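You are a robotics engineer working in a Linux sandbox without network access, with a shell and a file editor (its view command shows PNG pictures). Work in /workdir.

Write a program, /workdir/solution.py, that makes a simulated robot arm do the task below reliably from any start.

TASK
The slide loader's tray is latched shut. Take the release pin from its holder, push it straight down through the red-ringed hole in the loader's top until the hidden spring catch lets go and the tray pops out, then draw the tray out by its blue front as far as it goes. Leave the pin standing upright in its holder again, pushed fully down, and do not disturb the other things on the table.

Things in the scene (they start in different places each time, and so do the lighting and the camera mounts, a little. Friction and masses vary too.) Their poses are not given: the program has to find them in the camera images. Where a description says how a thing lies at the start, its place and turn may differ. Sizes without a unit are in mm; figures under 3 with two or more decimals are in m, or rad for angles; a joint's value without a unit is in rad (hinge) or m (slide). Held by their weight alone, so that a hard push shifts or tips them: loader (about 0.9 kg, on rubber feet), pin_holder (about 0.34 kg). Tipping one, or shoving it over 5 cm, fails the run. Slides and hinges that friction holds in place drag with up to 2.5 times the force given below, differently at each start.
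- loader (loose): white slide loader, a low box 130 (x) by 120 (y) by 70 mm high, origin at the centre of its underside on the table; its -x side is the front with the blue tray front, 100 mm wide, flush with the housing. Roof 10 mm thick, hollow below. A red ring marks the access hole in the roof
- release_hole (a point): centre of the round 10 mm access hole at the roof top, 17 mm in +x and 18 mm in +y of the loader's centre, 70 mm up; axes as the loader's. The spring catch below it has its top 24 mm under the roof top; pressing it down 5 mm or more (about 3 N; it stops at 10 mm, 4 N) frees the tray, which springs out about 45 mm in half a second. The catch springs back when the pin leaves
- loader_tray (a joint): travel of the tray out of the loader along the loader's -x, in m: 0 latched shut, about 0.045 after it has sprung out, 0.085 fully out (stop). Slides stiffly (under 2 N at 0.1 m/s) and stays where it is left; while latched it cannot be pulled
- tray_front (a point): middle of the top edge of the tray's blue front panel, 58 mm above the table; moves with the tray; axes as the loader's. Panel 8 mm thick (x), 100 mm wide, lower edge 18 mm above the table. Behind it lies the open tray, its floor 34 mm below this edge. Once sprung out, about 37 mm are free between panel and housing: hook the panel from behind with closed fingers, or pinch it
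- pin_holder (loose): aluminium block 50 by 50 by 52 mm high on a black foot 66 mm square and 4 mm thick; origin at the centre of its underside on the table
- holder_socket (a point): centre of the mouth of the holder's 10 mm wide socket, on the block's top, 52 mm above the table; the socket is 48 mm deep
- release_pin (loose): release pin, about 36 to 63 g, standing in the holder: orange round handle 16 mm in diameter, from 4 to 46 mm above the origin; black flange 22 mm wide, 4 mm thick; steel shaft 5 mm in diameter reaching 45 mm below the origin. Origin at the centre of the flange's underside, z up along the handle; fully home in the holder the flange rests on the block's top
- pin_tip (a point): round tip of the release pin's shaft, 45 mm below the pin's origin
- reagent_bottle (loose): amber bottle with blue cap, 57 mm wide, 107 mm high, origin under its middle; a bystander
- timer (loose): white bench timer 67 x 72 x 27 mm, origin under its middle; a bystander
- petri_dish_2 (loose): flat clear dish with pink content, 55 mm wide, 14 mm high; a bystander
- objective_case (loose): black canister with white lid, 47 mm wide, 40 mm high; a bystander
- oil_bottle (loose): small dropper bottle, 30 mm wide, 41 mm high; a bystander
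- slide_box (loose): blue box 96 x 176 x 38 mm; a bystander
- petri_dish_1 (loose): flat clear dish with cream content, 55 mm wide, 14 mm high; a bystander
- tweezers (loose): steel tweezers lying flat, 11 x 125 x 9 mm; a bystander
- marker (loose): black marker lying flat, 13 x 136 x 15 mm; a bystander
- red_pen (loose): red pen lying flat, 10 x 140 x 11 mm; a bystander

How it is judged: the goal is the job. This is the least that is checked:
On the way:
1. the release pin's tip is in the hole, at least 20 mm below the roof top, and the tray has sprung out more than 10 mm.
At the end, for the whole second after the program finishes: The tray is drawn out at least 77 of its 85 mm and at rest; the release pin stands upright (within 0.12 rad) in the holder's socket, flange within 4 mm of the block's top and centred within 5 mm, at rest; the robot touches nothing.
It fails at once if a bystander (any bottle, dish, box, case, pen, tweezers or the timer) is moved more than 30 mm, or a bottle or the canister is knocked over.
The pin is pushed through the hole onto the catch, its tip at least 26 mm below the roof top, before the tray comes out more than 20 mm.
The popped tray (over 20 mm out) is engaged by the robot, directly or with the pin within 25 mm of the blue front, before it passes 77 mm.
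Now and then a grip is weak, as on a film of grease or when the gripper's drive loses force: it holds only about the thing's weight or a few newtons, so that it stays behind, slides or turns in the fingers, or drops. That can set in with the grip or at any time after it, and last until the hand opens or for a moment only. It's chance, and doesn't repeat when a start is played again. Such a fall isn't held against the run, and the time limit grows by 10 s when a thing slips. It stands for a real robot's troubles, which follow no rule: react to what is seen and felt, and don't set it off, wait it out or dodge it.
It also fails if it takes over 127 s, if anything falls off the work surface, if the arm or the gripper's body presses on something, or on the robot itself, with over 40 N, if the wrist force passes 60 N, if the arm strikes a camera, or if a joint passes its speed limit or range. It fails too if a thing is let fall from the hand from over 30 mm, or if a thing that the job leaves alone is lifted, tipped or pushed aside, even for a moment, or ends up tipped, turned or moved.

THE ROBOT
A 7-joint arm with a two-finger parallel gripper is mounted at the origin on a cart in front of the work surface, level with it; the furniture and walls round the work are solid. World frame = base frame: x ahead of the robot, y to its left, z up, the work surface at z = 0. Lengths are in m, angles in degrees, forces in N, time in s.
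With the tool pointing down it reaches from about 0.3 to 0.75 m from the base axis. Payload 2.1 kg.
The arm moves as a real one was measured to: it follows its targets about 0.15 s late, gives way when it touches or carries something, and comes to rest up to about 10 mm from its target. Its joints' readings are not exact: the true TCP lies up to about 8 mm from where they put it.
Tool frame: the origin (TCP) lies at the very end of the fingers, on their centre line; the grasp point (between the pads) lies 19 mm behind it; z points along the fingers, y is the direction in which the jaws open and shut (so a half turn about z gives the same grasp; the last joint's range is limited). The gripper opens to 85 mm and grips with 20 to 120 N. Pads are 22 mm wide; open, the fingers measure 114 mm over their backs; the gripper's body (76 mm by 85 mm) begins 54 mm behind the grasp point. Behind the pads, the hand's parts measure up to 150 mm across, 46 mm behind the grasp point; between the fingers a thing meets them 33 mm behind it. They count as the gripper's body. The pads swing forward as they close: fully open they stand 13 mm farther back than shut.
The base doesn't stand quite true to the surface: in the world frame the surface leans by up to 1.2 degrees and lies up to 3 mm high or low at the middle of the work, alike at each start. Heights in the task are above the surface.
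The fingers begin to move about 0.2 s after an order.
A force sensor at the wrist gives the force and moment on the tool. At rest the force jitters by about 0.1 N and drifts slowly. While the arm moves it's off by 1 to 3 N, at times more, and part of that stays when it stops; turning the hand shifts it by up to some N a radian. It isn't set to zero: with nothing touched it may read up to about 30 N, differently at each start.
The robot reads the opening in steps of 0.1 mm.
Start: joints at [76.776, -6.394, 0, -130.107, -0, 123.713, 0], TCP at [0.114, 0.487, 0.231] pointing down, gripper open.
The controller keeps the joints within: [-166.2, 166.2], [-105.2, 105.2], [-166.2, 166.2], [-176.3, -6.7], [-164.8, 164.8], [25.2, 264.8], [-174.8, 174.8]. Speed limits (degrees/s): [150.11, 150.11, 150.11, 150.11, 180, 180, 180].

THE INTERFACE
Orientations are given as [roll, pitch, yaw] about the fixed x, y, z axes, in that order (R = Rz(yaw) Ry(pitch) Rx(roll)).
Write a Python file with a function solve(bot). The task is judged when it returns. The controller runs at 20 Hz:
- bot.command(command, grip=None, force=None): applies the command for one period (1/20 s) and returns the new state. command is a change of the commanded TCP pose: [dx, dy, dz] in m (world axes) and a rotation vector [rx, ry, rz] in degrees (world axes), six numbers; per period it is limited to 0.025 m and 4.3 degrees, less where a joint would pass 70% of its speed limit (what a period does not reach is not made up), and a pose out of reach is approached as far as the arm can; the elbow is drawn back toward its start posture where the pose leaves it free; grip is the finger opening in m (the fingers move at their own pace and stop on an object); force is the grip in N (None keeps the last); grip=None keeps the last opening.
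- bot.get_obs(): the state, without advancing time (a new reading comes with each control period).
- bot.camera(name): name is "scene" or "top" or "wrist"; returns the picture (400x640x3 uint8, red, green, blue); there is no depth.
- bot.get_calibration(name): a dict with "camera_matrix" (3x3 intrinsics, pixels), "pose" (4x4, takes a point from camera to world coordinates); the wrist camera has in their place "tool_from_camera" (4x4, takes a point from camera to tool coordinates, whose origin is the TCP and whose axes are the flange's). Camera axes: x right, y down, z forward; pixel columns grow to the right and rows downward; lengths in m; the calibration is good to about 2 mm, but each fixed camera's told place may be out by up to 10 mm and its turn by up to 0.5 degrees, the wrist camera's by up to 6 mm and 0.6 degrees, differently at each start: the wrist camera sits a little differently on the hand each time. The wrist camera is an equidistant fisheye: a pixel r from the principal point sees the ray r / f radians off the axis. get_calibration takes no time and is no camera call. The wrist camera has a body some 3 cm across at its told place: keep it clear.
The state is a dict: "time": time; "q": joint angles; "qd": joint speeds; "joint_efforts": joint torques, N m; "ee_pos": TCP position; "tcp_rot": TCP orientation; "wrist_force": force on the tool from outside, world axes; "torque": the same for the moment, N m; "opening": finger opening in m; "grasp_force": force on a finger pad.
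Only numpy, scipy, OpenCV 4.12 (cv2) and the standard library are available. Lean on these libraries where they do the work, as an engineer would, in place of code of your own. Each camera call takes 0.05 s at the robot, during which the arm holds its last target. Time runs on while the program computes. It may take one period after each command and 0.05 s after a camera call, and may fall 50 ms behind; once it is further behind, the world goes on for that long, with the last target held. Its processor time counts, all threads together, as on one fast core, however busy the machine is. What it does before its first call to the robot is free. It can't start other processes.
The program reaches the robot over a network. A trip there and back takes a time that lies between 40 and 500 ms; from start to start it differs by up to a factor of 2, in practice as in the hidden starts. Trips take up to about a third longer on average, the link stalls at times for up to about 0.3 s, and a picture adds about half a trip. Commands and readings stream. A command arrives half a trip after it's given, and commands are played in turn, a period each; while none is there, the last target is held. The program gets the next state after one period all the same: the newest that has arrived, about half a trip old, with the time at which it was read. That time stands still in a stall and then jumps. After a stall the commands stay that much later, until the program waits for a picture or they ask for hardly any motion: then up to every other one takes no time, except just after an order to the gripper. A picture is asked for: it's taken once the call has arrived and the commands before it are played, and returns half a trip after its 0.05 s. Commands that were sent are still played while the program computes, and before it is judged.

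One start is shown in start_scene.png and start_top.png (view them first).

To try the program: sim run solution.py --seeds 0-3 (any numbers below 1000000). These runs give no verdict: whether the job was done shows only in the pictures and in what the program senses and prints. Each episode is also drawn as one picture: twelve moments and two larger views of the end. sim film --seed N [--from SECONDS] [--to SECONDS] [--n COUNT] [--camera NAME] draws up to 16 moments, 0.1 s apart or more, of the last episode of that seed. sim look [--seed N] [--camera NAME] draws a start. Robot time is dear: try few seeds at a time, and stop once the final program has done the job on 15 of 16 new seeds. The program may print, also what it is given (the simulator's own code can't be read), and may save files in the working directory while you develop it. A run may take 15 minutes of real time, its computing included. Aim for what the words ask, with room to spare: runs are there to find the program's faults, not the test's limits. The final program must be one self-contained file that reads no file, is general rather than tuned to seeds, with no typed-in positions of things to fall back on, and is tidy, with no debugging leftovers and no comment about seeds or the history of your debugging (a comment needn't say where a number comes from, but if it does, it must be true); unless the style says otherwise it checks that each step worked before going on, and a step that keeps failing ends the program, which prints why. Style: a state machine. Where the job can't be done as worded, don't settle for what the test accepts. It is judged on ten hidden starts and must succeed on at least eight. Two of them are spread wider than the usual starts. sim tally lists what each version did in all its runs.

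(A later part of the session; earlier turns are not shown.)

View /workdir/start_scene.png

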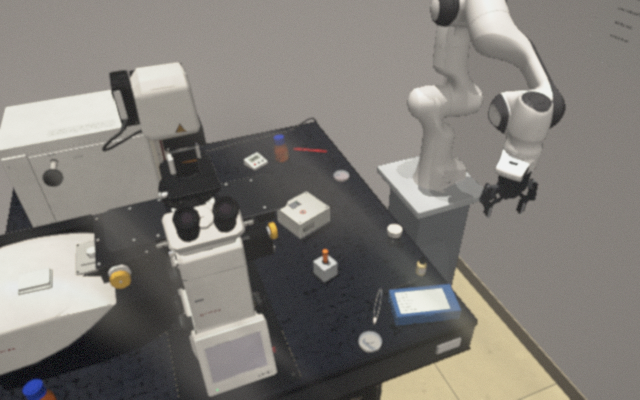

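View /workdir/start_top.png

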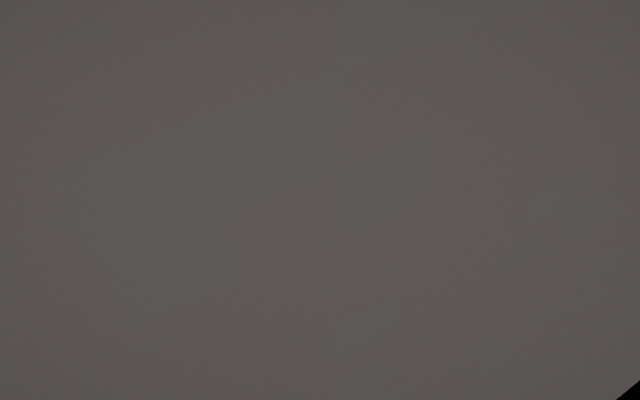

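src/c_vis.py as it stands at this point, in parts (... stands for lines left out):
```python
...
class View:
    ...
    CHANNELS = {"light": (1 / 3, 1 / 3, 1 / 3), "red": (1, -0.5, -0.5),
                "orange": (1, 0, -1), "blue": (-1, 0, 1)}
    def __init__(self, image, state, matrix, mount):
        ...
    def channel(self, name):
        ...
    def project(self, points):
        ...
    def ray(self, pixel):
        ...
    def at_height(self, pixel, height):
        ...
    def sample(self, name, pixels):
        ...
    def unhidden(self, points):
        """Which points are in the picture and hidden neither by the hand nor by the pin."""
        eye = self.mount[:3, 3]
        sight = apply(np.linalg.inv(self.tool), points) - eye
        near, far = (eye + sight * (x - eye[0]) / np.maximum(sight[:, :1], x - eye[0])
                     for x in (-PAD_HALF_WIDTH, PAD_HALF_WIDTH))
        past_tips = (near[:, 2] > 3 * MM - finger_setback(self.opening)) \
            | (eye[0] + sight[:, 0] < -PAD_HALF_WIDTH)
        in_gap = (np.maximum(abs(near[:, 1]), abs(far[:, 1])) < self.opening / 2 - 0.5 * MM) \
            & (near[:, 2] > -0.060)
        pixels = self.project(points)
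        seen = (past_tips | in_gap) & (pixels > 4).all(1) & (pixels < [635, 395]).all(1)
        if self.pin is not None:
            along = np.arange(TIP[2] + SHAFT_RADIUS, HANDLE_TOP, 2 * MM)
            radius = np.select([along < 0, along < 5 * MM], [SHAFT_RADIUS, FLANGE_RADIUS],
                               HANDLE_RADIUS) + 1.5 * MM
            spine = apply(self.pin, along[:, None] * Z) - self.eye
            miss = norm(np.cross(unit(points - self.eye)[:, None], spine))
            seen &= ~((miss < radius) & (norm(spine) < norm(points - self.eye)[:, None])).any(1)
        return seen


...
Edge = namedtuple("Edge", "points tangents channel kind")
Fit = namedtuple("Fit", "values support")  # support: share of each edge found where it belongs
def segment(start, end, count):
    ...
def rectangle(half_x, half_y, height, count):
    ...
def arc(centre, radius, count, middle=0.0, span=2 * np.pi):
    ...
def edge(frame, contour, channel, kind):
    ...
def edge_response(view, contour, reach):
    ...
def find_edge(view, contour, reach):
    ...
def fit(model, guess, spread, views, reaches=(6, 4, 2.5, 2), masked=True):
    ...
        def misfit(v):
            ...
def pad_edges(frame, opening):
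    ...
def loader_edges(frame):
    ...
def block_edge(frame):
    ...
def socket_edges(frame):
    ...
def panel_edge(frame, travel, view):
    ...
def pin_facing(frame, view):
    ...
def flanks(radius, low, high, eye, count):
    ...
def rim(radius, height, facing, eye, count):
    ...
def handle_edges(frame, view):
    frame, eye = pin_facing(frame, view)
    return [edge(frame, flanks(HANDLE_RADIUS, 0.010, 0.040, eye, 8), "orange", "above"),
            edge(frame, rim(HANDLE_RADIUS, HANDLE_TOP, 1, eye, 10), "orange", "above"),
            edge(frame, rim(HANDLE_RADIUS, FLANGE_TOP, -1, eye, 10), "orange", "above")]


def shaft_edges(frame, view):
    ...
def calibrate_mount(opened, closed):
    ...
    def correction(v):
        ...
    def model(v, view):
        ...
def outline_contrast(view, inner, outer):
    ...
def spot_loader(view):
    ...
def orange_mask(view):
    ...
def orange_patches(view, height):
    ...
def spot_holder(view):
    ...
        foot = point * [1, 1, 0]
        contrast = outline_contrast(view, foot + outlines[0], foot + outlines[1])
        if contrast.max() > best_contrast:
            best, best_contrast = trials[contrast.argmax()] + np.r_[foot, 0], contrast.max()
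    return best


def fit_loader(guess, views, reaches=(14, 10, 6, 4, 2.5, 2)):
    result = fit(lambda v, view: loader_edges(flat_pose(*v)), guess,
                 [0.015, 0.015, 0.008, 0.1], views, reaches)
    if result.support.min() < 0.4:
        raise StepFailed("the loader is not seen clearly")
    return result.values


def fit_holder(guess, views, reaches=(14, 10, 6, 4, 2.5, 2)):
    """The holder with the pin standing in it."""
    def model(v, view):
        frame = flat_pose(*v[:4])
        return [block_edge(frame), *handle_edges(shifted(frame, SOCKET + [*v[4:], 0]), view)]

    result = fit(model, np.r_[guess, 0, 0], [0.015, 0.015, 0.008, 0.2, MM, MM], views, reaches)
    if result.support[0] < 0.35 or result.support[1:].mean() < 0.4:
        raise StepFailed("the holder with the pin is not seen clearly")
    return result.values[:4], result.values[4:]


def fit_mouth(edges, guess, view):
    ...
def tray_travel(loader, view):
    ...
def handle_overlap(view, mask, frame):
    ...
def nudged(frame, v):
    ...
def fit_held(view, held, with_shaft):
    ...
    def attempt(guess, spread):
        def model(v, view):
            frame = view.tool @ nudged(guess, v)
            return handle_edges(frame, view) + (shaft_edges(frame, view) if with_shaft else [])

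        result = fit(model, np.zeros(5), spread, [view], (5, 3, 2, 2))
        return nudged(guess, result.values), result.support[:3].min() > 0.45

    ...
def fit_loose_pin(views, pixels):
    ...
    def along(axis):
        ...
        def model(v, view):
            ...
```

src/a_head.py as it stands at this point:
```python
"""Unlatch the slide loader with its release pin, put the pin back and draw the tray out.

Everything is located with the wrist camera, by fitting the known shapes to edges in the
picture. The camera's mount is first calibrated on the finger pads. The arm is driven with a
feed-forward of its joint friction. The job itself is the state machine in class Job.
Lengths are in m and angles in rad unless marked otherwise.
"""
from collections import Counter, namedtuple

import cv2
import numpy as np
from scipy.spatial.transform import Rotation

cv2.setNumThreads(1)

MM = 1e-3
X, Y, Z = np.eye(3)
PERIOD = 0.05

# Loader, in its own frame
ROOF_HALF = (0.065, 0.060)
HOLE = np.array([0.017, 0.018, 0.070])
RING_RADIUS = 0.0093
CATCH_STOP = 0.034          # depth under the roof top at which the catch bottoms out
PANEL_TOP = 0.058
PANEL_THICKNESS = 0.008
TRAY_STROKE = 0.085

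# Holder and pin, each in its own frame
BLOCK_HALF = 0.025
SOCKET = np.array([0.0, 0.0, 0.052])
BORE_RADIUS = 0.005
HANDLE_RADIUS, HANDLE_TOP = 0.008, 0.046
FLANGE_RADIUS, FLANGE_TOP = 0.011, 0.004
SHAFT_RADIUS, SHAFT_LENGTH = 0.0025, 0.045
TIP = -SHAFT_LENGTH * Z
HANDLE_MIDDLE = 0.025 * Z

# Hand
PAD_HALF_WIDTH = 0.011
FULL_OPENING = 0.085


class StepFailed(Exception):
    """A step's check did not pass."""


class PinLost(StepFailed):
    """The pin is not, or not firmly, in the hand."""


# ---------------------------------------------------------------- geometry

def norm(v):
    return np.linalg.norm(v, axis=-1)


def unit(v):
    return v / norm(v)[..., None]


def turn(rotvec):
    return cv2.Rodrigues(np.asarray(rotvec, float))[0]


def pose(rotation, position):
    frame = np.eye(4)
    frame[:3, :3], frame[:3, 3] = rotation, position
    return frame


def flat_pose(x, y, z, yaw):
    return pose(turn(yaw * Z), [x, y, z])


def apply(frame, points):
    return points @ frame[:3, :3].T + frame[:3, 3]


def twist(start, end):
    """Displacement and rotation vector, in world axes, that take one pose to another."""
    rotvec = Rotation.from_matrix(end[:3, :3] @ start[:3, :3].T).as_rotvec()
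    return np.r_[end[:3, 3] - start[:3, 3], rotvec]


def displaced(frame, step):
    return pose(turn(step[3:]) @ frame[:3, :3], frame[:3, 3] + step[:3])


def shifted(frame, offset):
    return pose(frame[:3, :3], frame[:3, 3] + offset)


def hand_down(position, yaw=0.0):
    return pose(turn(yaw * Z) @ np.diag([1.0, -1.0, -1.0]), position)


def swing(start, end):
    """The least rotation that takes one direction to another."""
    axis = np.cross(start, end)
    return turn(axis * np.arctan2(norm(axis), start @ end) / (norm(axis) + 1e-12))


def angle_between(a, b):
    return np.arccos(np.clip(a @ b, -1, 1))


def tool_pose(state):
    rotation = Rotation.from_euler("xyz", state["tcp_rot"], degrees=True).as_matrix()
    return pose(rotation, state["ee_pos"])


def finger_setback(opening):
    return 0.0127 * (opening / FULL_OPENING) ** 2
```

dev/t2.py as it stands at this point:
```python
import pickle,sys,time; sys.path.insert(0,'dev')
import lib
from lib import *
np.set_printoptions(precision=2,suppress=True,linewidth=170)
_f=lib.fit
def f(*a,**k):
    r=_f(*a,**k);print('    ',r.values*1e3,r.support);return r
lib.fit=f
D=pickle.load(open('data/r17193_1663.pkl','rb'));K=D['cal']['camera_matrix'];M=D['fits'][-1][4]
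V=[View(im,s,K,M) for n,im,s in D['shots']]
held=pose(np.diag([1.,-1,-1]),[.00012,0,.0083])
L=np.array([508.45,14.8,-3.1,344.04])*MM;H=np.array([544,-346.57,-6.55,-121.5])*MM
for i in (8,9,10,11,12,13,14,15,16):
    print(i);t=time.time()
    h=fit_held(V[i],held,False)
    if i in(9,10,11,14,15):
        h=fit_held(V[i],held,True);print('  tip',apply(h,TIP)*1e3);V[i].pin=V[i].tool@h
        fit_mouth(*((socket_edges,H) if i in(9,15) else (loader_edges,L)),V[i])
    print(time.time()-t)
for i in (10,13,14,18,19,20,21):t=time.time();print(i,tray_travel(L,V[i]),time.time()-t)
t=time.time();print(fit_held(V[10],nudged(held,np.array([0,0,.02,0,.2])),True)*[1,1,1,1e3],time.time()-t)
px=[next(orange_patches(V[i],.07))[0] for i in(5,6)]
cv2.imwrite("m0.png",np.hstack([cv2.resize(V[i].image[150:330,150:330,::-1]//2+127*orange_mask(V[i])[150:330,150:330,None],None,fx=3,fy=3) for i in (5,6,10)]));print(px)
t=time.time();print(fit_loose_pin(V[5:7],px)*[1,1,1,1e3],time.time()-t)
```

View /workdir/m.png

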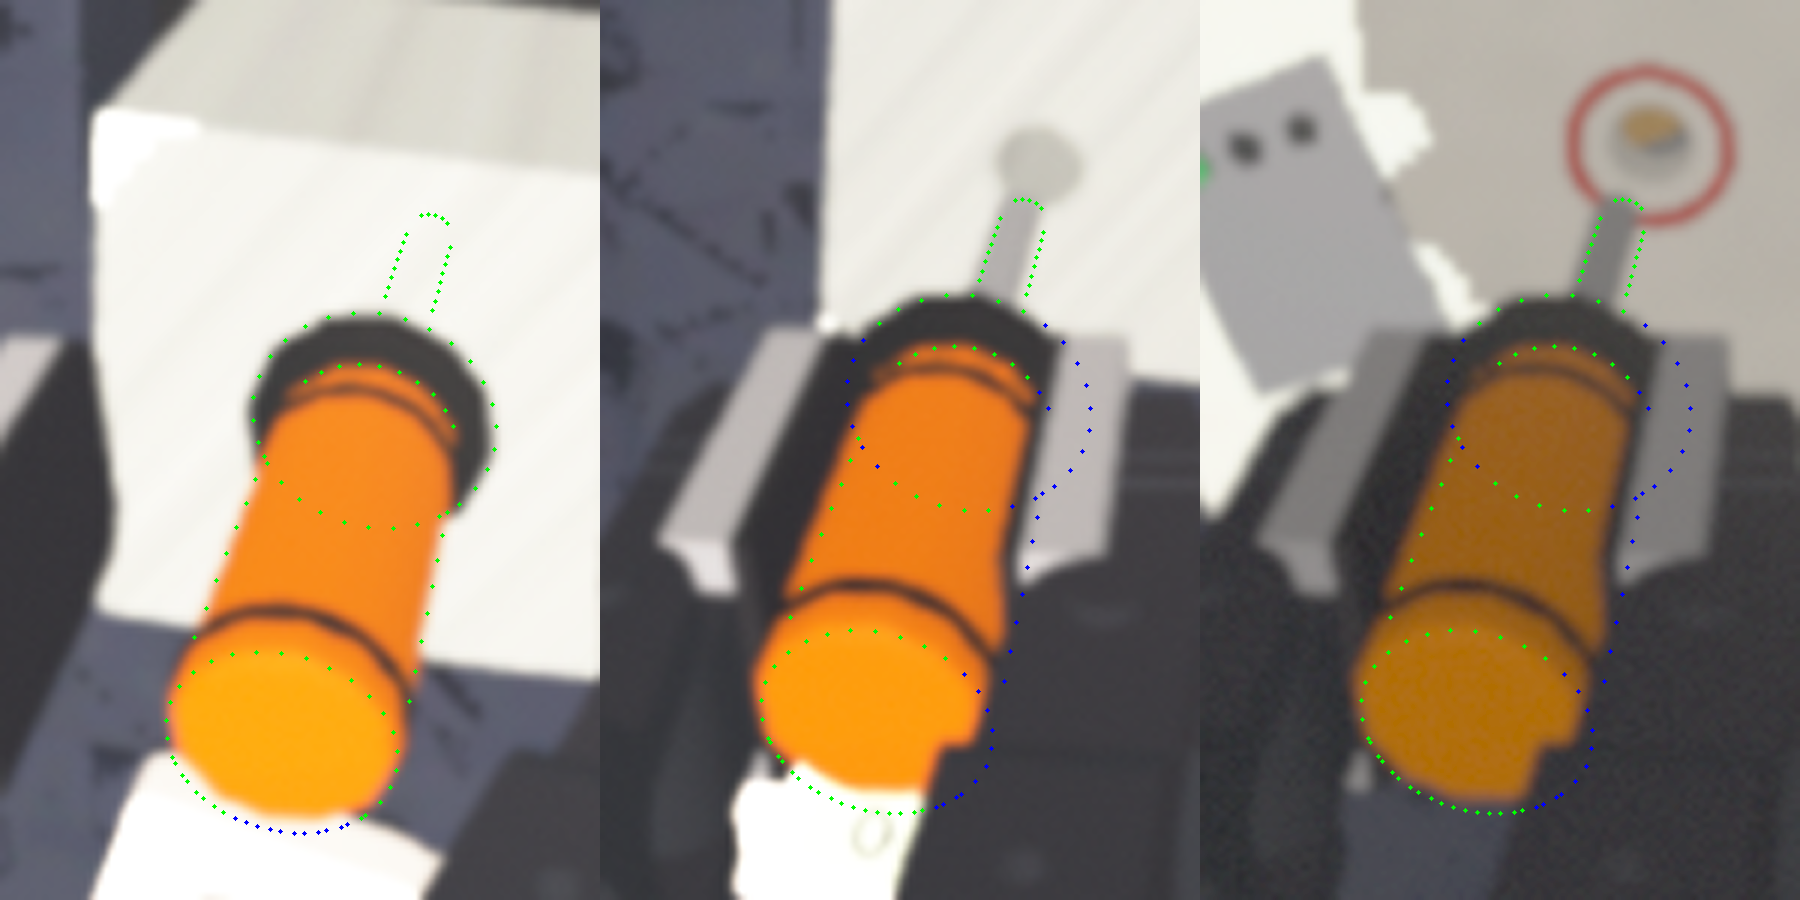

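```bash
cd /workdir; python3 - <<'E'
s=open('src/c_vis.py').read()
a=s.index("        in_gap = ");b=s.index("        pixels = self.project(points)\n        seen")
s=s[:a]+'''        in_gap = (abs(near[:, 1]) < self.opening / 2 - MM) & (abs(far[:, 1]) < self.opening / 2 + MM) \\
            & (near[:, 2] > -0.060)
'''+s[b:]
s=s.replace("rim(HANDLE_RADIUS, HANDLE_TOP, 1, eye, 10)","rim(HANDLE_RADIUS - CHAMFER, HANDLE_TOP, 1, eye, 10)")
open('src/c_vis.py','w').write(s)
s=open('src/a_head.py').read()
s=s.replace("HANDLE_RADIUS, HANDLE_TOP = 0.008, 0.046","HANDLE_RADIUS, HANDLE_TOP, CHAMFER = 0.008, 0.046, 0.0008")
open('src/a_head.py','w').write(s)
E
cat src/a_head.py src/b_arm.py src/c_vis.py > dev/lib.py; python3 dev/t2.py
```

View /workdir/m0.png

```text
8
     [-0.07 -0.98 -0.76  0.85 -2.64] [0.88 1.   1.  ]
0.03778886795043945
9
     [-0.03 -0.95 -0.98  0.45 -5.05] [0.88 1.   1.  ]
     [-0.04 -0.95 -1.    2.48 -1.23] [0.88 1.   1.   1.   1.  ]
  tip [ 0.17  0.78 54.3 ]
     [ 543.56 -346.84   -6.49 -127.62] [1. 1.]
0.14274120330810547
10
     [-0.08 -0.93 -0.48 -0.63 -0.71] [0.88 1.   1.  ]
     [-0.08 -0.92 -0.51  1.2   1.23] [0.88 1.   1.   1.   1.  ]
  tip [-0.04  0.84 53.81]
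     [508.27  15.18  -2.92 346.68] [0.8 1. ]
0.13616704940795898
11
     [-0.08 -0.92 -0.48 -0.68 -0.88] [0.88 1.   1.  ]
     [-0.08 -0.91 -0.48  0.74 -0.63] [0.88 1.   1.   0.94 0.2 ]
  tip [ 0.09  0.86 53.78]
     [508.17  15.54  -2.9  346.16] [0.77 1.  ]
0.12040901184082031
12
     [-0.09 -0.97 -0.46  0.14 -0.75] [1. 1. 1.]
0.03145933151245117
13
     [-0.07 -0.78 -0.14 -1.46  0.75] [0.88 0.89 1.  ]
0.03903388977050781
14
     [-0.07 -0.91 -0.45 -1.02 -0.74] [0.88 1.   1.  ]
     [-0.07 -0.9  -0.49  0.67  1.67] [0.88 1.   1.   1.   1.  ]
  tip [-0.07  0.85 53.79]
     [508.33  15.06  -2.94 346.01] [0.8 1. ]
0.12801194190979004
15
     [-0.04 -0.93 -0.93  0.14 -4.58] [0.88 0.89 1.  ]
     [-0.05 -0.92 -0.96  2.3  -0.17] [0.88 0.89 1.   1.   1.  ]
  tip [ 0.09  0.76 54.26]
     [ 543.69 -346.64   -6.5  -126.81] [1.   0.93]
0.13131189346313477
16
     [-0.07 -0.92 -0.71  1.39 -2.52] [0.88 1.   1.  ]
0.03475832939147949
10 0.0 0.07269120216369629
     [44.25] [1.]
13 0.0442514120901101 0.06674909591674805
     [44.57] [1.]
14 0.04457487087686494 0.045479536056518555
     [44.98] [0.97]
18 0.04498499755704409 0.047623634338378906
     [45.13] [0.77]
19 0.0451250152769179 0.07206010818481445
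     [87.37] [1.]
20 0.08736997356889299 0.06413841247558594
     [87.32] [1.]
21 0.08732166361926683 0.06823086738586426
     [-0.03 -0.33 -0.54 -4.54  1.63] [0.33 0.   0.11 0.33 0.2 ]
     [  1.02  -0.05   0.67  -3.57 -34.29] [0. 1. 1. 0. 0.]
Traceback (most recent call last):
  File "/workdir/dev/t2.py", line 21, in <module>
    t=time.time();print(fit_held(V[10],nudged(held,np.array([0,0,.02,0,.2])),True)*[1,1,1,1e3],time.time()-t)
                        ~~~~~~~~^^^^^^^^^^^^^^^^^^^^^^^^^^^^^^^^^^^^^^^^^^^^^^^^^^
  File "/workdir/dev/lib.py", line 669, in fit_held
    raise PinLost("the pin is not seen between the fingers")
lib.PinLost: the pin is not seen between the fingers
```

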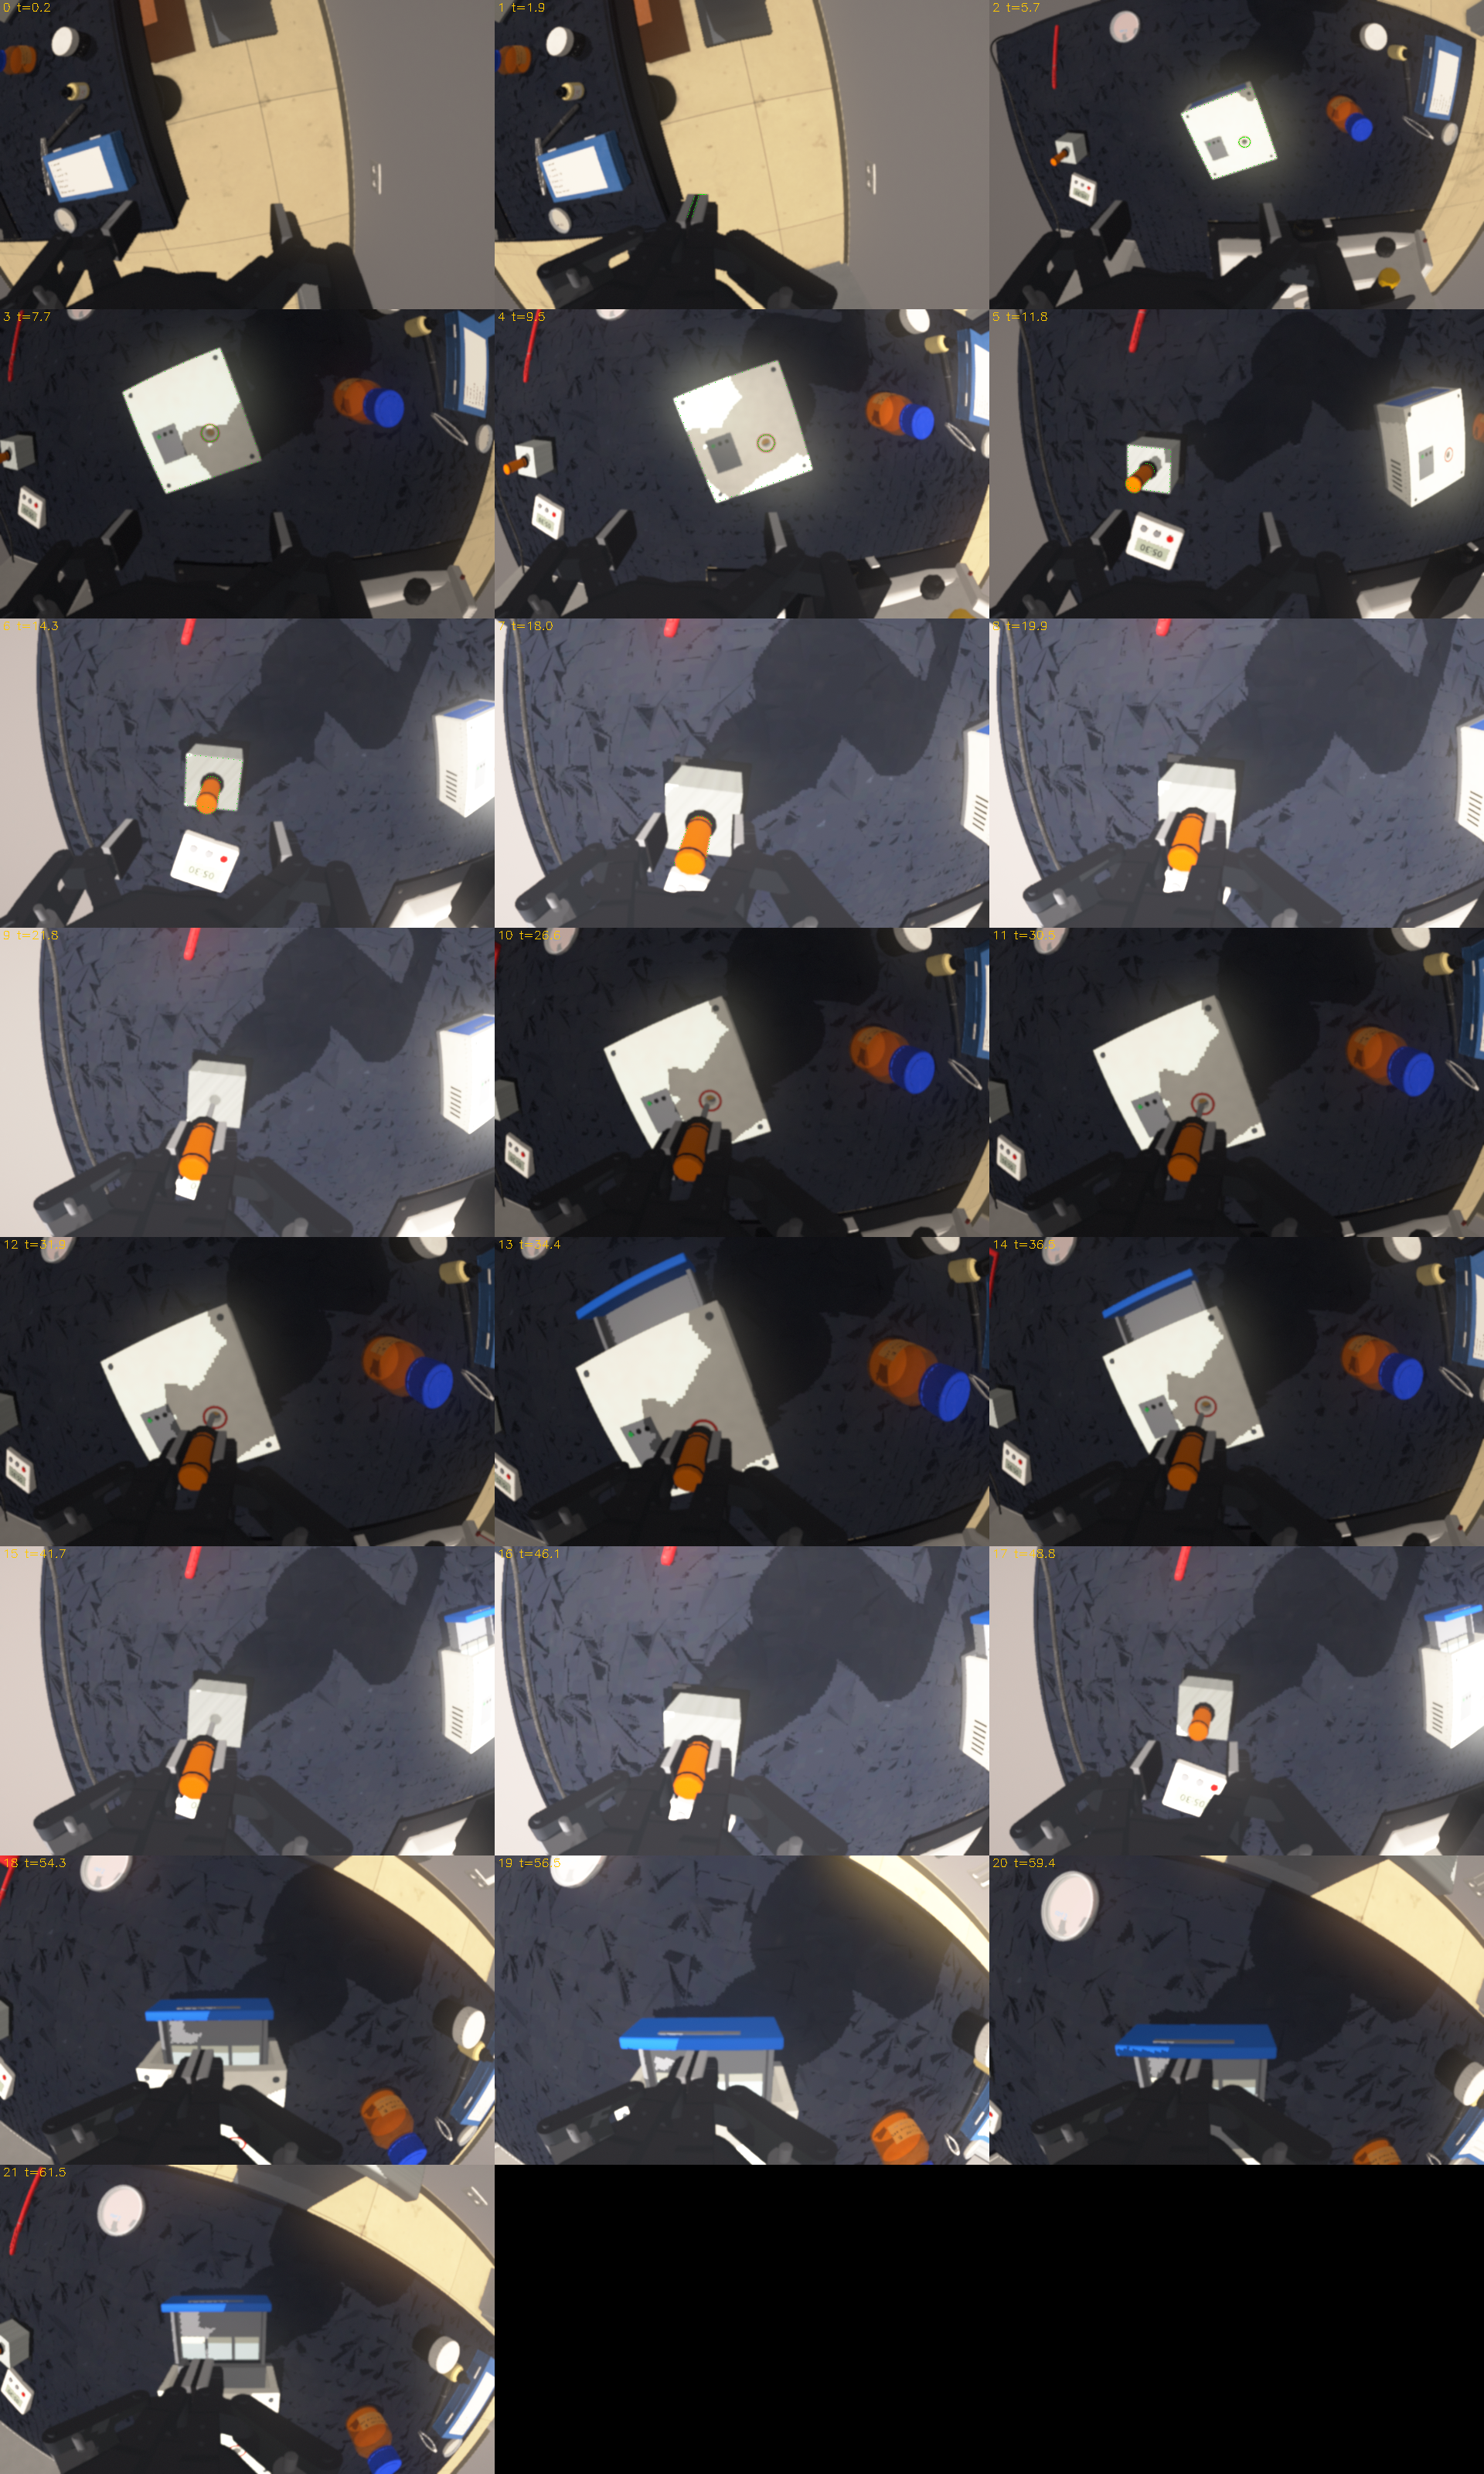

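```bash
cd /workdir; python3 - <<'E'
s=open('src/c_vis.py').read()
s=s.replace("return nudged(guess, result.values), result.support[:3].min() > 0.45","return nudged(guess, result.values), min(result.support[2], result.support[:3].mean()) > 0.55")
open('src/c_vis.py','w').write(s)
s=open('dev/t2.py').read()
a=s.index("for i in (8,9");b=s.index("t=time.time();print(fit_held(V[10]")
s=s[:a]+"""for v in ([0,0,.02,0,0],[0,0,-.004,0,0],[0,0,0,0,.15],[0,0,.01,0,-.1],[0,0,.004,0,.05]):
  for i in (9,14):
    t=time.time();h=fit_held(V[i],nudged(held,np.array(v)),True);print(v,apply(h,TIP)*1e3,h[:3,2],time.time()-t)
"""+s[s.index("px=["):]
open('dev/t2.py','w').write(s)
E
cat src/a_head.py src/b_arm.py src/c_vis.py > dev/lib.py; rm m0.png; python3 dev/t2.py
cat > src/d_job.py <<'E'
# ---------------------------------------------------------------- the job

GRIP_FORCE = 60.0
PIN_WEIGHT = 0.5
APPROACH_OPENING = 0.042
GRIP_HEIGHT = 0.008     # of the finger tips above the pin's origin
TRAVEL_HEIGHT = 0.135   # of the empty hand, over everything on the table
CARRY_HEIGHT = 0.040    # of the pin's tip above the roof
HOOK_DEPTH = 0.013      # of the finger tips below the blue front's top
LEAN = np.pi / 4        # of the hand against a pin that it has picked up lying
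MAX_FAILURES = 3        # of any one state
ALONG_FINGERS = np.diag([1.0, -1.0, -1.0])  # a pin's axes in the tool frame, gripped from above


class Job:
    """The state machine. Each state does one step, checks it and returns the next state."""

    def __init__(self, bot):
        self.arm = Arm(bot)
        calibration = bot.get_calibration("wrist")
        self.matrix, self.mount = calibration["camera_matrix"], calibration["tool_from_camera"]
        self.loader = self.holder = None  # x, y, z, yaw
        self.pin = None                   # world pose of the pin when it is not in the hand
        self.gripped = self.held = None   # its pose in the hand: as gripped, and as last seen
        self.attitude = None              # hand rotation from which the pin is set upright
        self.unlatched = False
        self.pull_margin = 0.004
        self.failures = Counter()

    def run(self):
        after_failure = {
            self.measure_loader: self.survey, self.measure_holder: self.survey,
            self.grasp: self.find_pin, self.lift: self.find_pin,
            self.press_catch: self.enter_hole, self.seat_pin: self.enter_socket,
            self.check_pin: self.find_pin, self.pick_up_lying: self.find_pin,
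            self.lean_hand: self.find_pin, self.draw_tray: self.check_tray}
        state = self.calibrate
        while state:
            try:
                state = state()
            except StepFailed as failure:
                self.failures[state] += 1
                print(f"{state.__name__}: {failure}")
                if self.failures[state] >= MAX_FAILURES:
                    print(f"Giving up: {state.__name__} failed {MAX_FAILURES} times.")
                    return
                lost = isinstance(failure, PinLost)
                state = self.find_pin if lost else after_failure.get(state, state)
        print("Done: the tray is out and the pin is back in its holder.")

    # -- helpers

    @property
    def hole(self):
        return apply(flat_pose(*self.loader), HOLE)

    @property
    def socket(self):
        return apply(flat_pose(*self.holder), SOCKET)

    @property
    def tip(self):
        return apply(self.arm.pose @ self.held, TIP)

    def look(self):
        image = self.arm.picture()
        return View(image, self.arm.state, self.matrix, self.mount)

    def fly(self, goal):
        """Take the empty hand to a pose above the things on the table."""
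        here = self.arm.pose if self.arm.at_rest else self.arm.reference
        if here[2, 3] < TRAVEL_HEIGHT - 0.02:
            self.arm.move(shifted(here, (TRAVEL_HEIGHT - here[2, 3]) * Z), 0.12)
        self.arm.move(goal)

    def close_on_pin(self, pin):
        """Grip the pin, which is at the world pose `pin` between the pads."""
        self.arm.grip_and_wait(0.0, GRIP_FORCE)
        state = self.arm.state
        if abs(state["opening"] - 2 * HANDLE_RADIUS) > 3.5 * MM:
            raise PinLost(f"the fingers closed to {state['opening'] / MM:.0f} mm")
        if state["grasp_force"] < GRIP_FORCE / 3:
            raise PinLost("the grip is weak")
        # The pads centre the handle and square it up.
        held = np.linalg.inv(self.arm.pose) @ pin
        axis = unit(held[:3, 2] * [1, 0, 1])
        origin = apply(held, HANDLE_MIDDLE) * [1, 0, 1] - HANDLE_MIDDLE[2] * axis
        self.gripped = self.held = pose(np.c_[np.cross(-Y, axis), -Y, axis], origin)
        self.attitude = self.arm.reference[:3, :3]
        self.arm.load = PIN_WEIGHT

    def let_go(self):
        """Open the fingers and draw them back off the handle."""
        self.arm.grip_and_wait(APPROACH_OPENING)
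        self.arm.load, self.held = 0.0, None
        here = self.arm.pose
        if here[2, 3] < TRAVEL_HEIGHT:
            self.arm.move(shifted(here, -0.055 * here[:3, 2]), 0.08)

    def feel_pin(self):
        if self.arm.state["opening"] < 1.5 * HANDLE_RADIUS:
            raise PinLost("the pin has dropped out of the fingers")

    def see_pin(self, with_shaft=False):
        """Look at the pin in the hand. Returns the view and how far its tip has slipped."""
        view = self.look()
        self.feel_pin()
        self.held = fit_held(view, self.gripped, with_shaft)
        view.pin = view.tool @ self.held
        slip = norm(apply(self.held, TIP) - apply(self.gripped, TIP))
        if slip > 3 * MM:
            print(f"The pin has slipped {slip / MM:.0f} mm in the fingers.")
            self.gripped = self.held
        return view, slip

    def upright_at(self, tip):
        """The hand's pose that holds the pin upright with its tip at the given place."""
        rotation = swing(self.attitude @ self.gripped[:3, 2], Z) @ self.attitude
        return pose(rotation, tip - rotation @ apply(self.held, TIP))

    def raise_pin(self):
        """Lift the pin until it is seen to hang at the carrying height."""
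        height = self.hole[2] + CARRY_HEIGHT
        for _ in range(3):
            if self.tip[2] > height - 8 * MM:
                return
            self.arm.move(shifted(self.arm.pose, (height - self.tip[2]) * Z), 0.07)
            self.see_pin()
        raise PinLost("the pin does not come up")

    def enter(self, mouth, locate, hover):
        """Put the pin's tip into a bore. `locate(view)` corrects and returns its mouth."""
        self.arm.settle() if not self.arm.at_rest else None
        self.raise_pin()
        self.arm.move(self.upright_at(np.r_[mouth[:2], self.hole[2] + CARRY_HEIGHT]), 0.2)
        view, _ = self.see_pin(with_shaft=not hover)
        if hover:
            self.arm.move(self.upright_at(mouth + hover * Z), 0.1)
            view, _ = self.see_pin(with_shaft=True)
        mouth = locate(view)
        for _ in range(3):
            self.arm.place(self.upright_at(mouth + 6 * MM * Z), 0.07, 1.0 * MM)
            view, _ = self.see_pin()
            mouth = locate(view)
            if norm((self.tip - mouth)[:2]) < 1.3 * MM and self.tip[2] > mouth[2]:
                break
        free = self.arm.force
        self.arm.move(self.upright_at(mouth - 9 * MM * Z), 0.03)
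        self.see_pin()
        if self.arm.force[2] - free[2] > 2.5 or self.tip[2] > mouth[2] - 4 * MM:
            raise StepFailed("the pin's tip does not go in")
        return free

    # -- states

    def calibrate(self):
        if self.arm.state["opening"] < FULL_OPENING - MM:
            self.arm.move(shifted(self.arm.pose, -0.03 * X))
            self.arm.grip_and_wait(FULL_OPENING)
        opened = self.look()
        self.arm.grip_and_wait(0.0, GRIP_FORCE)
        self.mount = calibrate_mount(opened, self.look())
        return self.survey

    def overviews(self):
        """Views of the whole work area: from its middle, then from either side."""
        self.arm.grip(FULL_OPENING)
        for y in (0.0, -0.2, 0.2):
            self.fly(displaced(hand_down([0.45, y, 0.31]), np.r_[0, 0, 0, 0, -0.15, 0]))
            yield self.look()

    def survey(self):
        self.loader = self.holder = None
        doubts = self.failures[self.measure_loader] + self.failures[self.measure_holder]
        for count, view in enumerate(self.overviews()):
            if count < doubts:
                continue
            self.loader = spot_loader(view) if self.loader is None else self.loader
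            self.holder = spot_holder(view) if self.holder is None else self.holder
            if self.loader is not None and self.holder is not None:
                return self.measure_loader
        raise StepFailed(f"no {'loader' if self.loader is None else 'pin in a holder'} in sight")

    def measure_loader(self):
        side, views = np.sign(self.holder[1] - self.loader[1]), []
        for offset in (-0.035, 0.035):
            self.fly(hand_down([self.loader[0], self.loader[1] + side * offset, 0.19]))
            views.append(self.look())
            self.loader = fit_loader(self.loader, views)
        return self.measure_holder

    def measure_holder(self):
        side, views = np.sign(self.holder[1] - self.loader[1]), []
        for offset in ([0, -side * 0.065, 0.155], [0, 0, TRAVEL_HEIGHT]):
            self.fly(hand_down(self.holder[:3] + offset))
            views.append(self.look())
            self.holder, off_centre = fit_holder(self.holder, views)
        self.pin = flat_pose(*self.socket + [*off_centre, 0], 0)
        return self.grasp

    def grasp(self):
        """Grip the standing pin from above, along its axis."""
        def hand(height):
            return pose(swing(Z, self.pin[:3, 2]) @ ALONG_FINGERS, apply(self.pin, height * Z))

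        self.arm.grip(APPROACH_OPENING)
        if norm(twist(self.arm.pose, hand(HANDLE_TOP + 0.03))[:2]) > 8 * MM:
            self.fly(hand(HANDLE_TOP + 0.03))
        self.arm.place(hand(GRIP_HEIGHT), 0.07, 2 * MM)
        result = fit(lambda v, view: handle_edges(shifted(self.pin, v), view), np.zeros(3),
                     [2 * MM, 2 * MM, 0.1 * MM], [self.look()], (8, 5, 3, 2))
        if result.support.mean() < 0.5:
            raise PinLost("the handle is not between the fingers")
        self.pin = shifted(self.pin, result.values)
        if abs(apply(np.linalg.inv(self.arm.pose), self.pin[:3, 3])[1]) > 0.8 * MM:
            self.arm.place(hand(GRIP_HEIGHT), 0.07, 0.8 * MM)
        self.close_on_pin(self.pin)
        return self.lift

    def lift(self):
        """Draw the pin out of the socket or the hole, checking early that it comes along."""
        axis = self.arm.pose[:3, :3] @ self.held[:3, 2]
        self.arm.move(shifted(self.arm.pose, 0.020 * axis), 0.05)
        if self.see_pin()[1] > 6 * MM:
            raise PinLost("the pin stays behind")
        height = self.hole[2] + CARRY_HEIGHT
        self.arm.move(shifted(self.arm.pose, (height - self.tip[2]) * axis), 0.08)
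        self.see_pin()
        return self.enter_socket if self.unlatched else self.enter_hole

    def enter_hole(self):
        def locate(view):
            self.loader = fit_mouth(loader_edges, self.loader, view)
            return self.hole

        self.free_force = self.enter(self.hole, locate, hover=0)
        return self.press_catch

    def press_catch(self):
        """Push down, a little harder each time, until the tray is seen to have sprung out."""
        for extra in (0.003, 0.006, 0.008):
            goal = self.upright_at(self.hole - (CATCH_STOP + extra) * Z)
            self.arm.move(goal, 0.03)
            self.arm.settle()
            view, _ = self.see_pin()
            if tray_travel(self.loader, view) > 0.020:
                self.unlatched = True
                return self.lift
        raise StepFailed("the tray does not spring out")

    def enter_socket(self):
        def locate(view):
            self.holder = fit_mouth(socket_edges, self.holder, view)
            return self.socket

        self.free_force = self.enter(self.socket, locate, hover=0.024)
        return self.seat_pin

    def seat_pin(self):
        """Push the pin down until its flange bears on the block, then let go."""
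        for extra in (0.003, 0.006, 0.009):
            self.arm.move(self.upright_at(self.socket + TIP - extra * Z), 0.035)
            self.see_pin()
            bears = self.arm.force[2] - self.free_force[2] > 1.2
            if bears and self.tip[2] < self.socket[2] + TIP[2] + 4 * MM:
                self.let_go()
                return self.check_pin
        raise StepFailed("the pin does not seat")

    def check_pin(self):
        self.fly(hand_down(self.holder[:3] + TRAVEL_HEIGHT * Z))
        self.holder, off_centre = fit_holder(self.holder, [self.look()], 0.3 * MM)
        if norm(off_centre) > 3.5 * MM:
            raise PinLost("the pin does not stand in the socket")
        self.pin = flat_pose(*self.socket + [*off_centre, 0], 0)
        return self.draw_tray if self.unlatched else self.grasp

    def behind_panel(self, travel, height):
        """The hand's pose with the shut fingers against the back of the blue front."""
        x = -ROOF_HALF[0] - travel + PANEL_THICKNESS + PAD_HALF_WIDTH
        yaw = (self.loader[3] + np.pi / 2) % np.pi - np.pi / 2
        return hand_down(apply(flat_pose(*self.loader), np.array([x, 0, height])), yaw)

    def draw_tray(self):
        self.fly(self.behind_panel(0.038, TRAVEL_HEIGHT))
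        self.arm.grip(0.0)
        self.arm.move(self.behind_panel(0.038, HOLE[2] + 0.020), 0.1)
        travel = tray_travel(self.loader, self.look())
        play = travel - PANEL_THICKNESS - 2 * PAD_HALF_WIDTH
        if play < 3 * MM:
            raise StepFailed("there is no room for the fingers behind the blue front")
        start, height = travel - min(play / 2, 8 * MM), PANEL_TOP - HOOK_DEPTH
        self.arm.place(self.behind_panel(start, HOLE[2] + 0.008), 0.07, 1.5 * MM)
        free = self.arm.force
        self.arm.move(self.behind_panel(start, height), 0.045, 5.0)
        self.arm.settle()
        if self.arm.force[2] - free[2] > 3:
            raise StepFailed("the fingers do not go down behind the blue front")
        self.arm.move(self.behind_panel(TRAY_STROKE + self.pull_margin, height), 0.025)
        self.arm.settle()
        self.pull_margin += 0.003
        self.arm.move(self.behind_panel(TRAY_STROKE - 0.012, height), 0.05)
        self.arm.settle()
        return self.check_tray

    def check_tray(self):
        self.fly(self.behind_panel(-0.030, 0.19))
        self.arm.grip_and_wait(FULL_OPENING)
        view = self.look()
        self.loader = fit_loader(self.loader, [view], 0.3 * MM)
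        travel = tray_travel(self.loader, view)
        print(f"The tray is {travel / MM:.0f} mm out.")
        if travel > TRAY_STROKE - 3 * MM:
            return None
        self.failures[self.check_tray] += 1
        if self.failures[self.check_tray] >= MAX_FAILURES:
            raise StepFailed("the tray does not come out fully")
        return self.draw_tray

    def find_pin(self):
        raise StepFailed("todo")
    def pick_up_lying(self): pass
    def lean_hand(self): pass


def solve(bot):
    Job(bot).run()
E
python3 - <<'E'
s=open('/workdir/src/c_vis.py').read()
s=s.replace("def fit_loader(guess, views, reaches=(14, 10, 6, 4, 2.5, 2)):","WIDE_SEARCH = (14, 10, 6, 4, 2.5, 2)\n\n\ndef fit_loader(guess, views, height_doubt=8 * MM):").replace("[0.015, 0.015, 0.008, 0.1], views, reaches)","[0.015, 0.015, height_doubt, 0.1], views, WIDE_SEARCH)")
s=s.replace("def fit_holder(guess, views, reaches=(14, 10, 6, 4, 2.5, 2)):","def fit_holder(guess, views, height_doubt=8 * MM):").replace("[0.015, 0.015, 0.008, 0.2, MM, MM], views, reaches)","[0.015, 0.015, height_doubt, 0.2, 2 * MM, 2 * MM],\n                 views, WIDE_SEARCH)")
open('/workdir/src/c_vis.py','w').write(s)
E
cat > dev/log2.py <<'E'

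_VERB=False
def _wrap(name):
    f=getattr(Job,name)
    def g(self,*a,**k):
        t=self.arm.state['time']
        try: return f(self,*a,**k)
        finally:
            x=''
            if name in('measure_loader','enter_hole','check_tray'): x=f'L{self.loader*1e3}'
            if name in('measure_holder','enter_socket','check_pin'): x=f'H{self.holder*1e3}'
            if self.held is not None:
                x+=f' tip-in-tool{apply(self.held,TIP)*1e3}'
                if name in('enter_hole','press_catch'): x+=f' rel{(self.tip-self.hole)*1e3} F{self.arm.force-getattr(self,"free_force",0)}'
                if name in('enter_socket',): x+=f' rel{(self.tip-self.socket)*1e3} F{self.arm.force-getattr(self,"free_force",0)}'
            if name=='check_pin': x+=f' off{(self.pin[:3,3]-self.socket)*1e3}'
            if name=='find_pin' and self.pin is not None: x+=f' pin{self.pin[:3,3]*1e3} {self.pin[:3,2]}'
            print(f"[{t:.1f}-{self.arm.state['time']:.1f}] {name} #{len(_R[0].shots)-1} {x}")
    g.__name__=name; setattr(Job,name,g)
for _n in 'calibrate survey measure_loader measure_holder grasp lift enter_hole press_catch enter_socket seat_pin check_pin draw_tray check_tray find_pin pick_up_lying lean_hand'.split(): _wrap(_n)
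E
cat > mk.sh <<'E'
cd /workdir; cat src/a_head.py src/b_arm.py src/c_vis.py > dev/lib.py; cat dev/lib.py src/d_job.py > solution.py; cat solution.py dev/log.py dev/log2.py $1 > dev/try.py
E
sh mk.sh; sim run dev/try.py --seeds 2,4,5
```

```text
     [ 0.06 -0.68  2.27 -2.99 -7.4 ] [0.43 0.   0.   0.25 0.4 ]
     [-0.18 -0.9   0.14  1.97 -3.13] [0.88 1.   1.   1.   1.  ]
[0, 0, 0.02, 0, 0] [ 0.16  0.77 54.16] [-0.  0. -1.] 0.4200007915496826
     [-0.05 -0.65  0.01 -1.54  0.74] [0.62 0.   0.   0.25 0.  ]
     [-0.39 -0.78  0.94 -0.26 -0.41] [0.88 1.   1.   1.   1.  ]
[0, 0, 0.02, 0, 0] [-0.24  0.8  53.36] [-0. -0. -1.] 0.4338080883026123
     [ 0.07 -0.99  2.62  2.46 -1.51] [0.88 0.78 1.   1.   1.  ]
[0, 0, -0.004, 0, 0] [ 0.3   0.82 54.68] [-0.  0. -1.] 0.06642436981201172
     [ 0.03 -0.95  3.31  1.08  2.27] [0.88 1.   1.   1.   1.  ]
[0, 0, -0.004, 0, 0] [-0.01  0.87 53.99] [ 0.  0. -1.] 0.060341596603393555
     [ 0.11  0.65  2.67  8.11 -1.48] [0.12 0.   0.75 0.44 0.6 ]
     [  0.26  -0.9    2.05   1.88 -13.39] [0.88 1.   1.   1.   1.  ]
[0, 0, 0, 0, 0.15] [ 0.17  0.77 54.22] [-0.  0. -1.] 0.419323205947876
     [-0.1  -0.82 -2.08  1.21  1.38] [0.5  1.   0.   0.44 0.4 ]
     [-0.46 -0.75  0.07 -0.46 58.29] [0.88 1.   1.   1.   1.  ]
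[0, 0, 0, 0, 0.15] [-0.27  0.78 53.26] [-0. -0. -1.] 0.4354677200317383
     [ 0.06 -0.46  1.54 -3.89 -5.66] [0.25 0.   0.   0.19 1.  ]
     [-1.06 -1.01  0.68  2.75 29.07] [0.88 1.   1.   1.   1.  ]
[0, 0, 0.01, 0, -0.1] [ 0.31  0.82 54.59] [-0.  0. -1.] 0.450880765914917
     [ 0.06 -0.51  1.5  -6.43 -4.48] [0.25 0.   0.   0.12 1.  ]
     [-1.31 -0.87  1.6   0.55 31.42] [0.88 1.   1.   1.   1.  ]
[0, 0, 0.01, 0, -0.1] [-0.13  0.83 53.68] [ 0.  0. -1.] 0.37990736961364746
     [-0.15 -0.61 -2.37 12.02 -2.92] [0.88 0.   1.   1.   0.  ]
[0, 0, 0.004, 0, 0.05] [-3.44 -0.23 51.58] [ 0.05  0.01 -1.  ] 0.0605928897857666
     [-0.17 -0.63 -2.17 11.68  2.86] [0.88 0.   1.   0.88 0.8 ]
[0, 0, 0.004, 0, 0.05] [-3.85 -0.19 51.36] [ 0.05  0.01 -1.  ] 0.06118941307067871
[array([190.65,  23.67]), array([242.89,  16.24])]
     [  0.34  -2.78  -1.49 -61.64  53.93] [0.5 0.6 0. ]
seed 2: ran (73.87 s, 1.58 s of it while the program computed)
  peaks (forces smoothed over 0.04 s; joint_speed as a share of its limit): {'wrist_N': 10.57, 'joint_speed': 0.39}
  printed:
    [0.0-2.3] calibrate #1 
    [2.3-6.7] survey #2 
    [6.7-11.3] measure_loader #4 L[ 585.33 -113.     -3.79 -340.95]
    [11.3-16.0] measure_holder #6 H[ 503.95 -257.73   -3.82 -545.28]
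    [16.0-20.8] grasp #7  tip-in-tool[-0.6   0.   56.97]
    [20.8-25.3] lift #9  tip-in-tool[ 1.63  0.66 56.57]
    [25.3-34.5] enter_hole #13 L[ 584.45 -112.38   -3.02 -339.21] tip-in-tool[ 1.61  0.66 56.52] rel[ -0.13   0.58 -10.29] F[ 0.04 -0.14  0.2 ]
    [34.5-36.9] press_catch #14  tip-in-tool[-0.22  0.27 57.49] rel[ -2.06   1.86 -34.58] F[-0.76  0.06  3.83]
    [36.9-40.9] lift #16  tip-in-tool[ 1.62  0.66 56.49]
    [40.9-52.2] enter_socket #21 H[ 504.71 -258.1    -3.77 -541.83] tip-in-tool[ 1.61  0.63 56.52] rel[ 0.04  0.81 -9.87] F[ 0.01 -0.12  0.21]
    [52.2-56.5] seat_pin #22 
    [56.5-58.4] check_pin #23 H[ 504.71 -258.49   -3.77 -541.94] off[0.22 0.11 0.  ]
    [58.4-68.1] draw_tray #24 
    The tray is 86 mm out.
    [68.1-72.3] check_tray #25 L[ 585.   -114.24   -2.87 -339.67]
    Done: the tray is out and the pin is back in its holder.
    saved r17954_1899
seed 4: ran (79.37 s, 0.1 s of it while the program computed)
  peaks (forces smoothed over 0.04 s; joint_speed as a share of its limit): {'wrist_N': 9.96, 'joint_speed': 0.46}
  printed:
    [0.0-2.4] calibrate #1 
    [2.4-7.0] survey #2 
    [7.0-13.3] measure_loader #4 L[ 636.52  -34.82   -1.8  -346.46]
    [13.3-18.3] measure_holder #6 H[ 514.67 -404.03   -3.1  -400.95]
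    [18.3-21.7] grasp #7  tip-in-tool[ 0.34  0.   53.06]
    [21.7-26.0] lift #9  tip-in-tool[ 0.64  0.15 53.64]
    [26.0-36.7] enter_hole #13 L[ 635.88  -33.75   -1.42 -348.05] tip-in-tool[ 0.65  0.23 53.74] rel[ -0.35  -0.27 -10.21] F[-0.08  0.04  0.22]
    [36.7-39.0] press_catch #14  tip-in-tool[ 0.17  0.25 53.82] rel[ -0.22  -0.01 -33.32] F[-0.41 -0.02  4.75]
    [39.0-42.8] lift #16  tip-in-tool[ 0.13  0.19 53.92]
    [42.8-57.2] enter_socket #22 H[ 514.59 -403.75   -3.06 -402.73] tip-in-tool[ 0.07  0.12 53.82] rel[ 0.63  1.21 -9.68] F[ 0.14 -0.22 -0.03]
    [57.2-61.2] seat_pin #23 
    [61.2-63.1] check_pin #24 H[ 514.8  -404.11   -3.06 -402.05] off[ 1.5  -1.39  0.  ]
    [63.1-73.4] draw_tray #25 
    The tray is 84 mm out.
    [73.4-77.8] check_tray #26 L[ 636.43  -35.51   -1.36 -345.84]
    Done: the tray is out and the pin is back in its holder.
    saved r17980_1897
seed 5: ran (65.94 s, 0.65 s of it while the program computed)
  peaks (forces smoothed over 0.04 s; joint_speed as a share of its limit): {'wrist_N': 9.71, 'joint_speed': 0.39}
  printed:
    [0.0-1.9] calibrate #1 
    [1.9-5.7] survey #2 
    [5.7-9.8] measure_loader #4 L[ 586.6  -104.65    0.98 -182.89]
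    [9.8-14.5] measure_holder #6 H[ 379.71  200.95   -5.07 -553.66]
    [14.5-18.3] grasp #7  tip-in-tool[-0.4   0.   54.55]
    [18.3-22.2] lift #9  tip-in-tool[-2.8   0.77 53.75]
    [22.2-30.3] enter_hole #12 L[ 586.44 -103.66    0.5  -182.87] tip-in-tool[-2.75  0.78 53.88] rel[ -0.08   0.42 -10.14] F[0.02 0.   0.31]
    The pin has slipped 3 mm in the fingers.
    [30.3-33.7] press_catch #14  tip-in-tool[-3.32  0.55 53.66] rel[  0.25   0.08 -36.68] F[0.06 0.27 3.22]
    [33.7-37.0] lift #16  tip-in-tool[-3.05  0.73 54.23]
    [37.0-46.0] enter_socket #20 H[ 378.62  201.55   -4.96 -571.49] tip-in-tool[-3.07  0.74 54.14] rel[ -0.18  -0.85 -10.22] F[-0.14  0.02  0.16]
    [46.0-49.6] seat_pin #21 
    [49.6-51.3] check_pin #22 H[ 379.9   201.62   -4.92 -575.76] off[ 0.7 -2.3  0. ]
    [51.3-60.6] draw_tray #23 
    The tray is 84 mm out.
    [60.6-64.5] check_tray #24 L[ 586.49 -105.54    0.4  -186.1 ]
    Done: the tray is out and the pin is back in its holder.
    saved r17933_1901
seed 2 drawn, picture: /workdir/pics/film_8_2.png
seed 4 drawn, picture: /workdir/pics/film_8_4.png
seed 5 drawn, picture: /workdir/pics/film_8_5.png
3 run
Traceback (most recent call last):
  File "/workdir/dev/t2.py", line 18, in <module>
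    t=time.time();print(fit_loose_pin(V[5:7],px)*[1,1,1,1e3],time.time()-t)
                        ~~~~~~~~~~~~~^^^^^^^^^^^
  File "/workdir/dev/lib.py", line 697, in fit_loose_pin
    raise StepFailed("the orange patch is not the pin")
lib.StepFailed: the orange patch is not the pin
```

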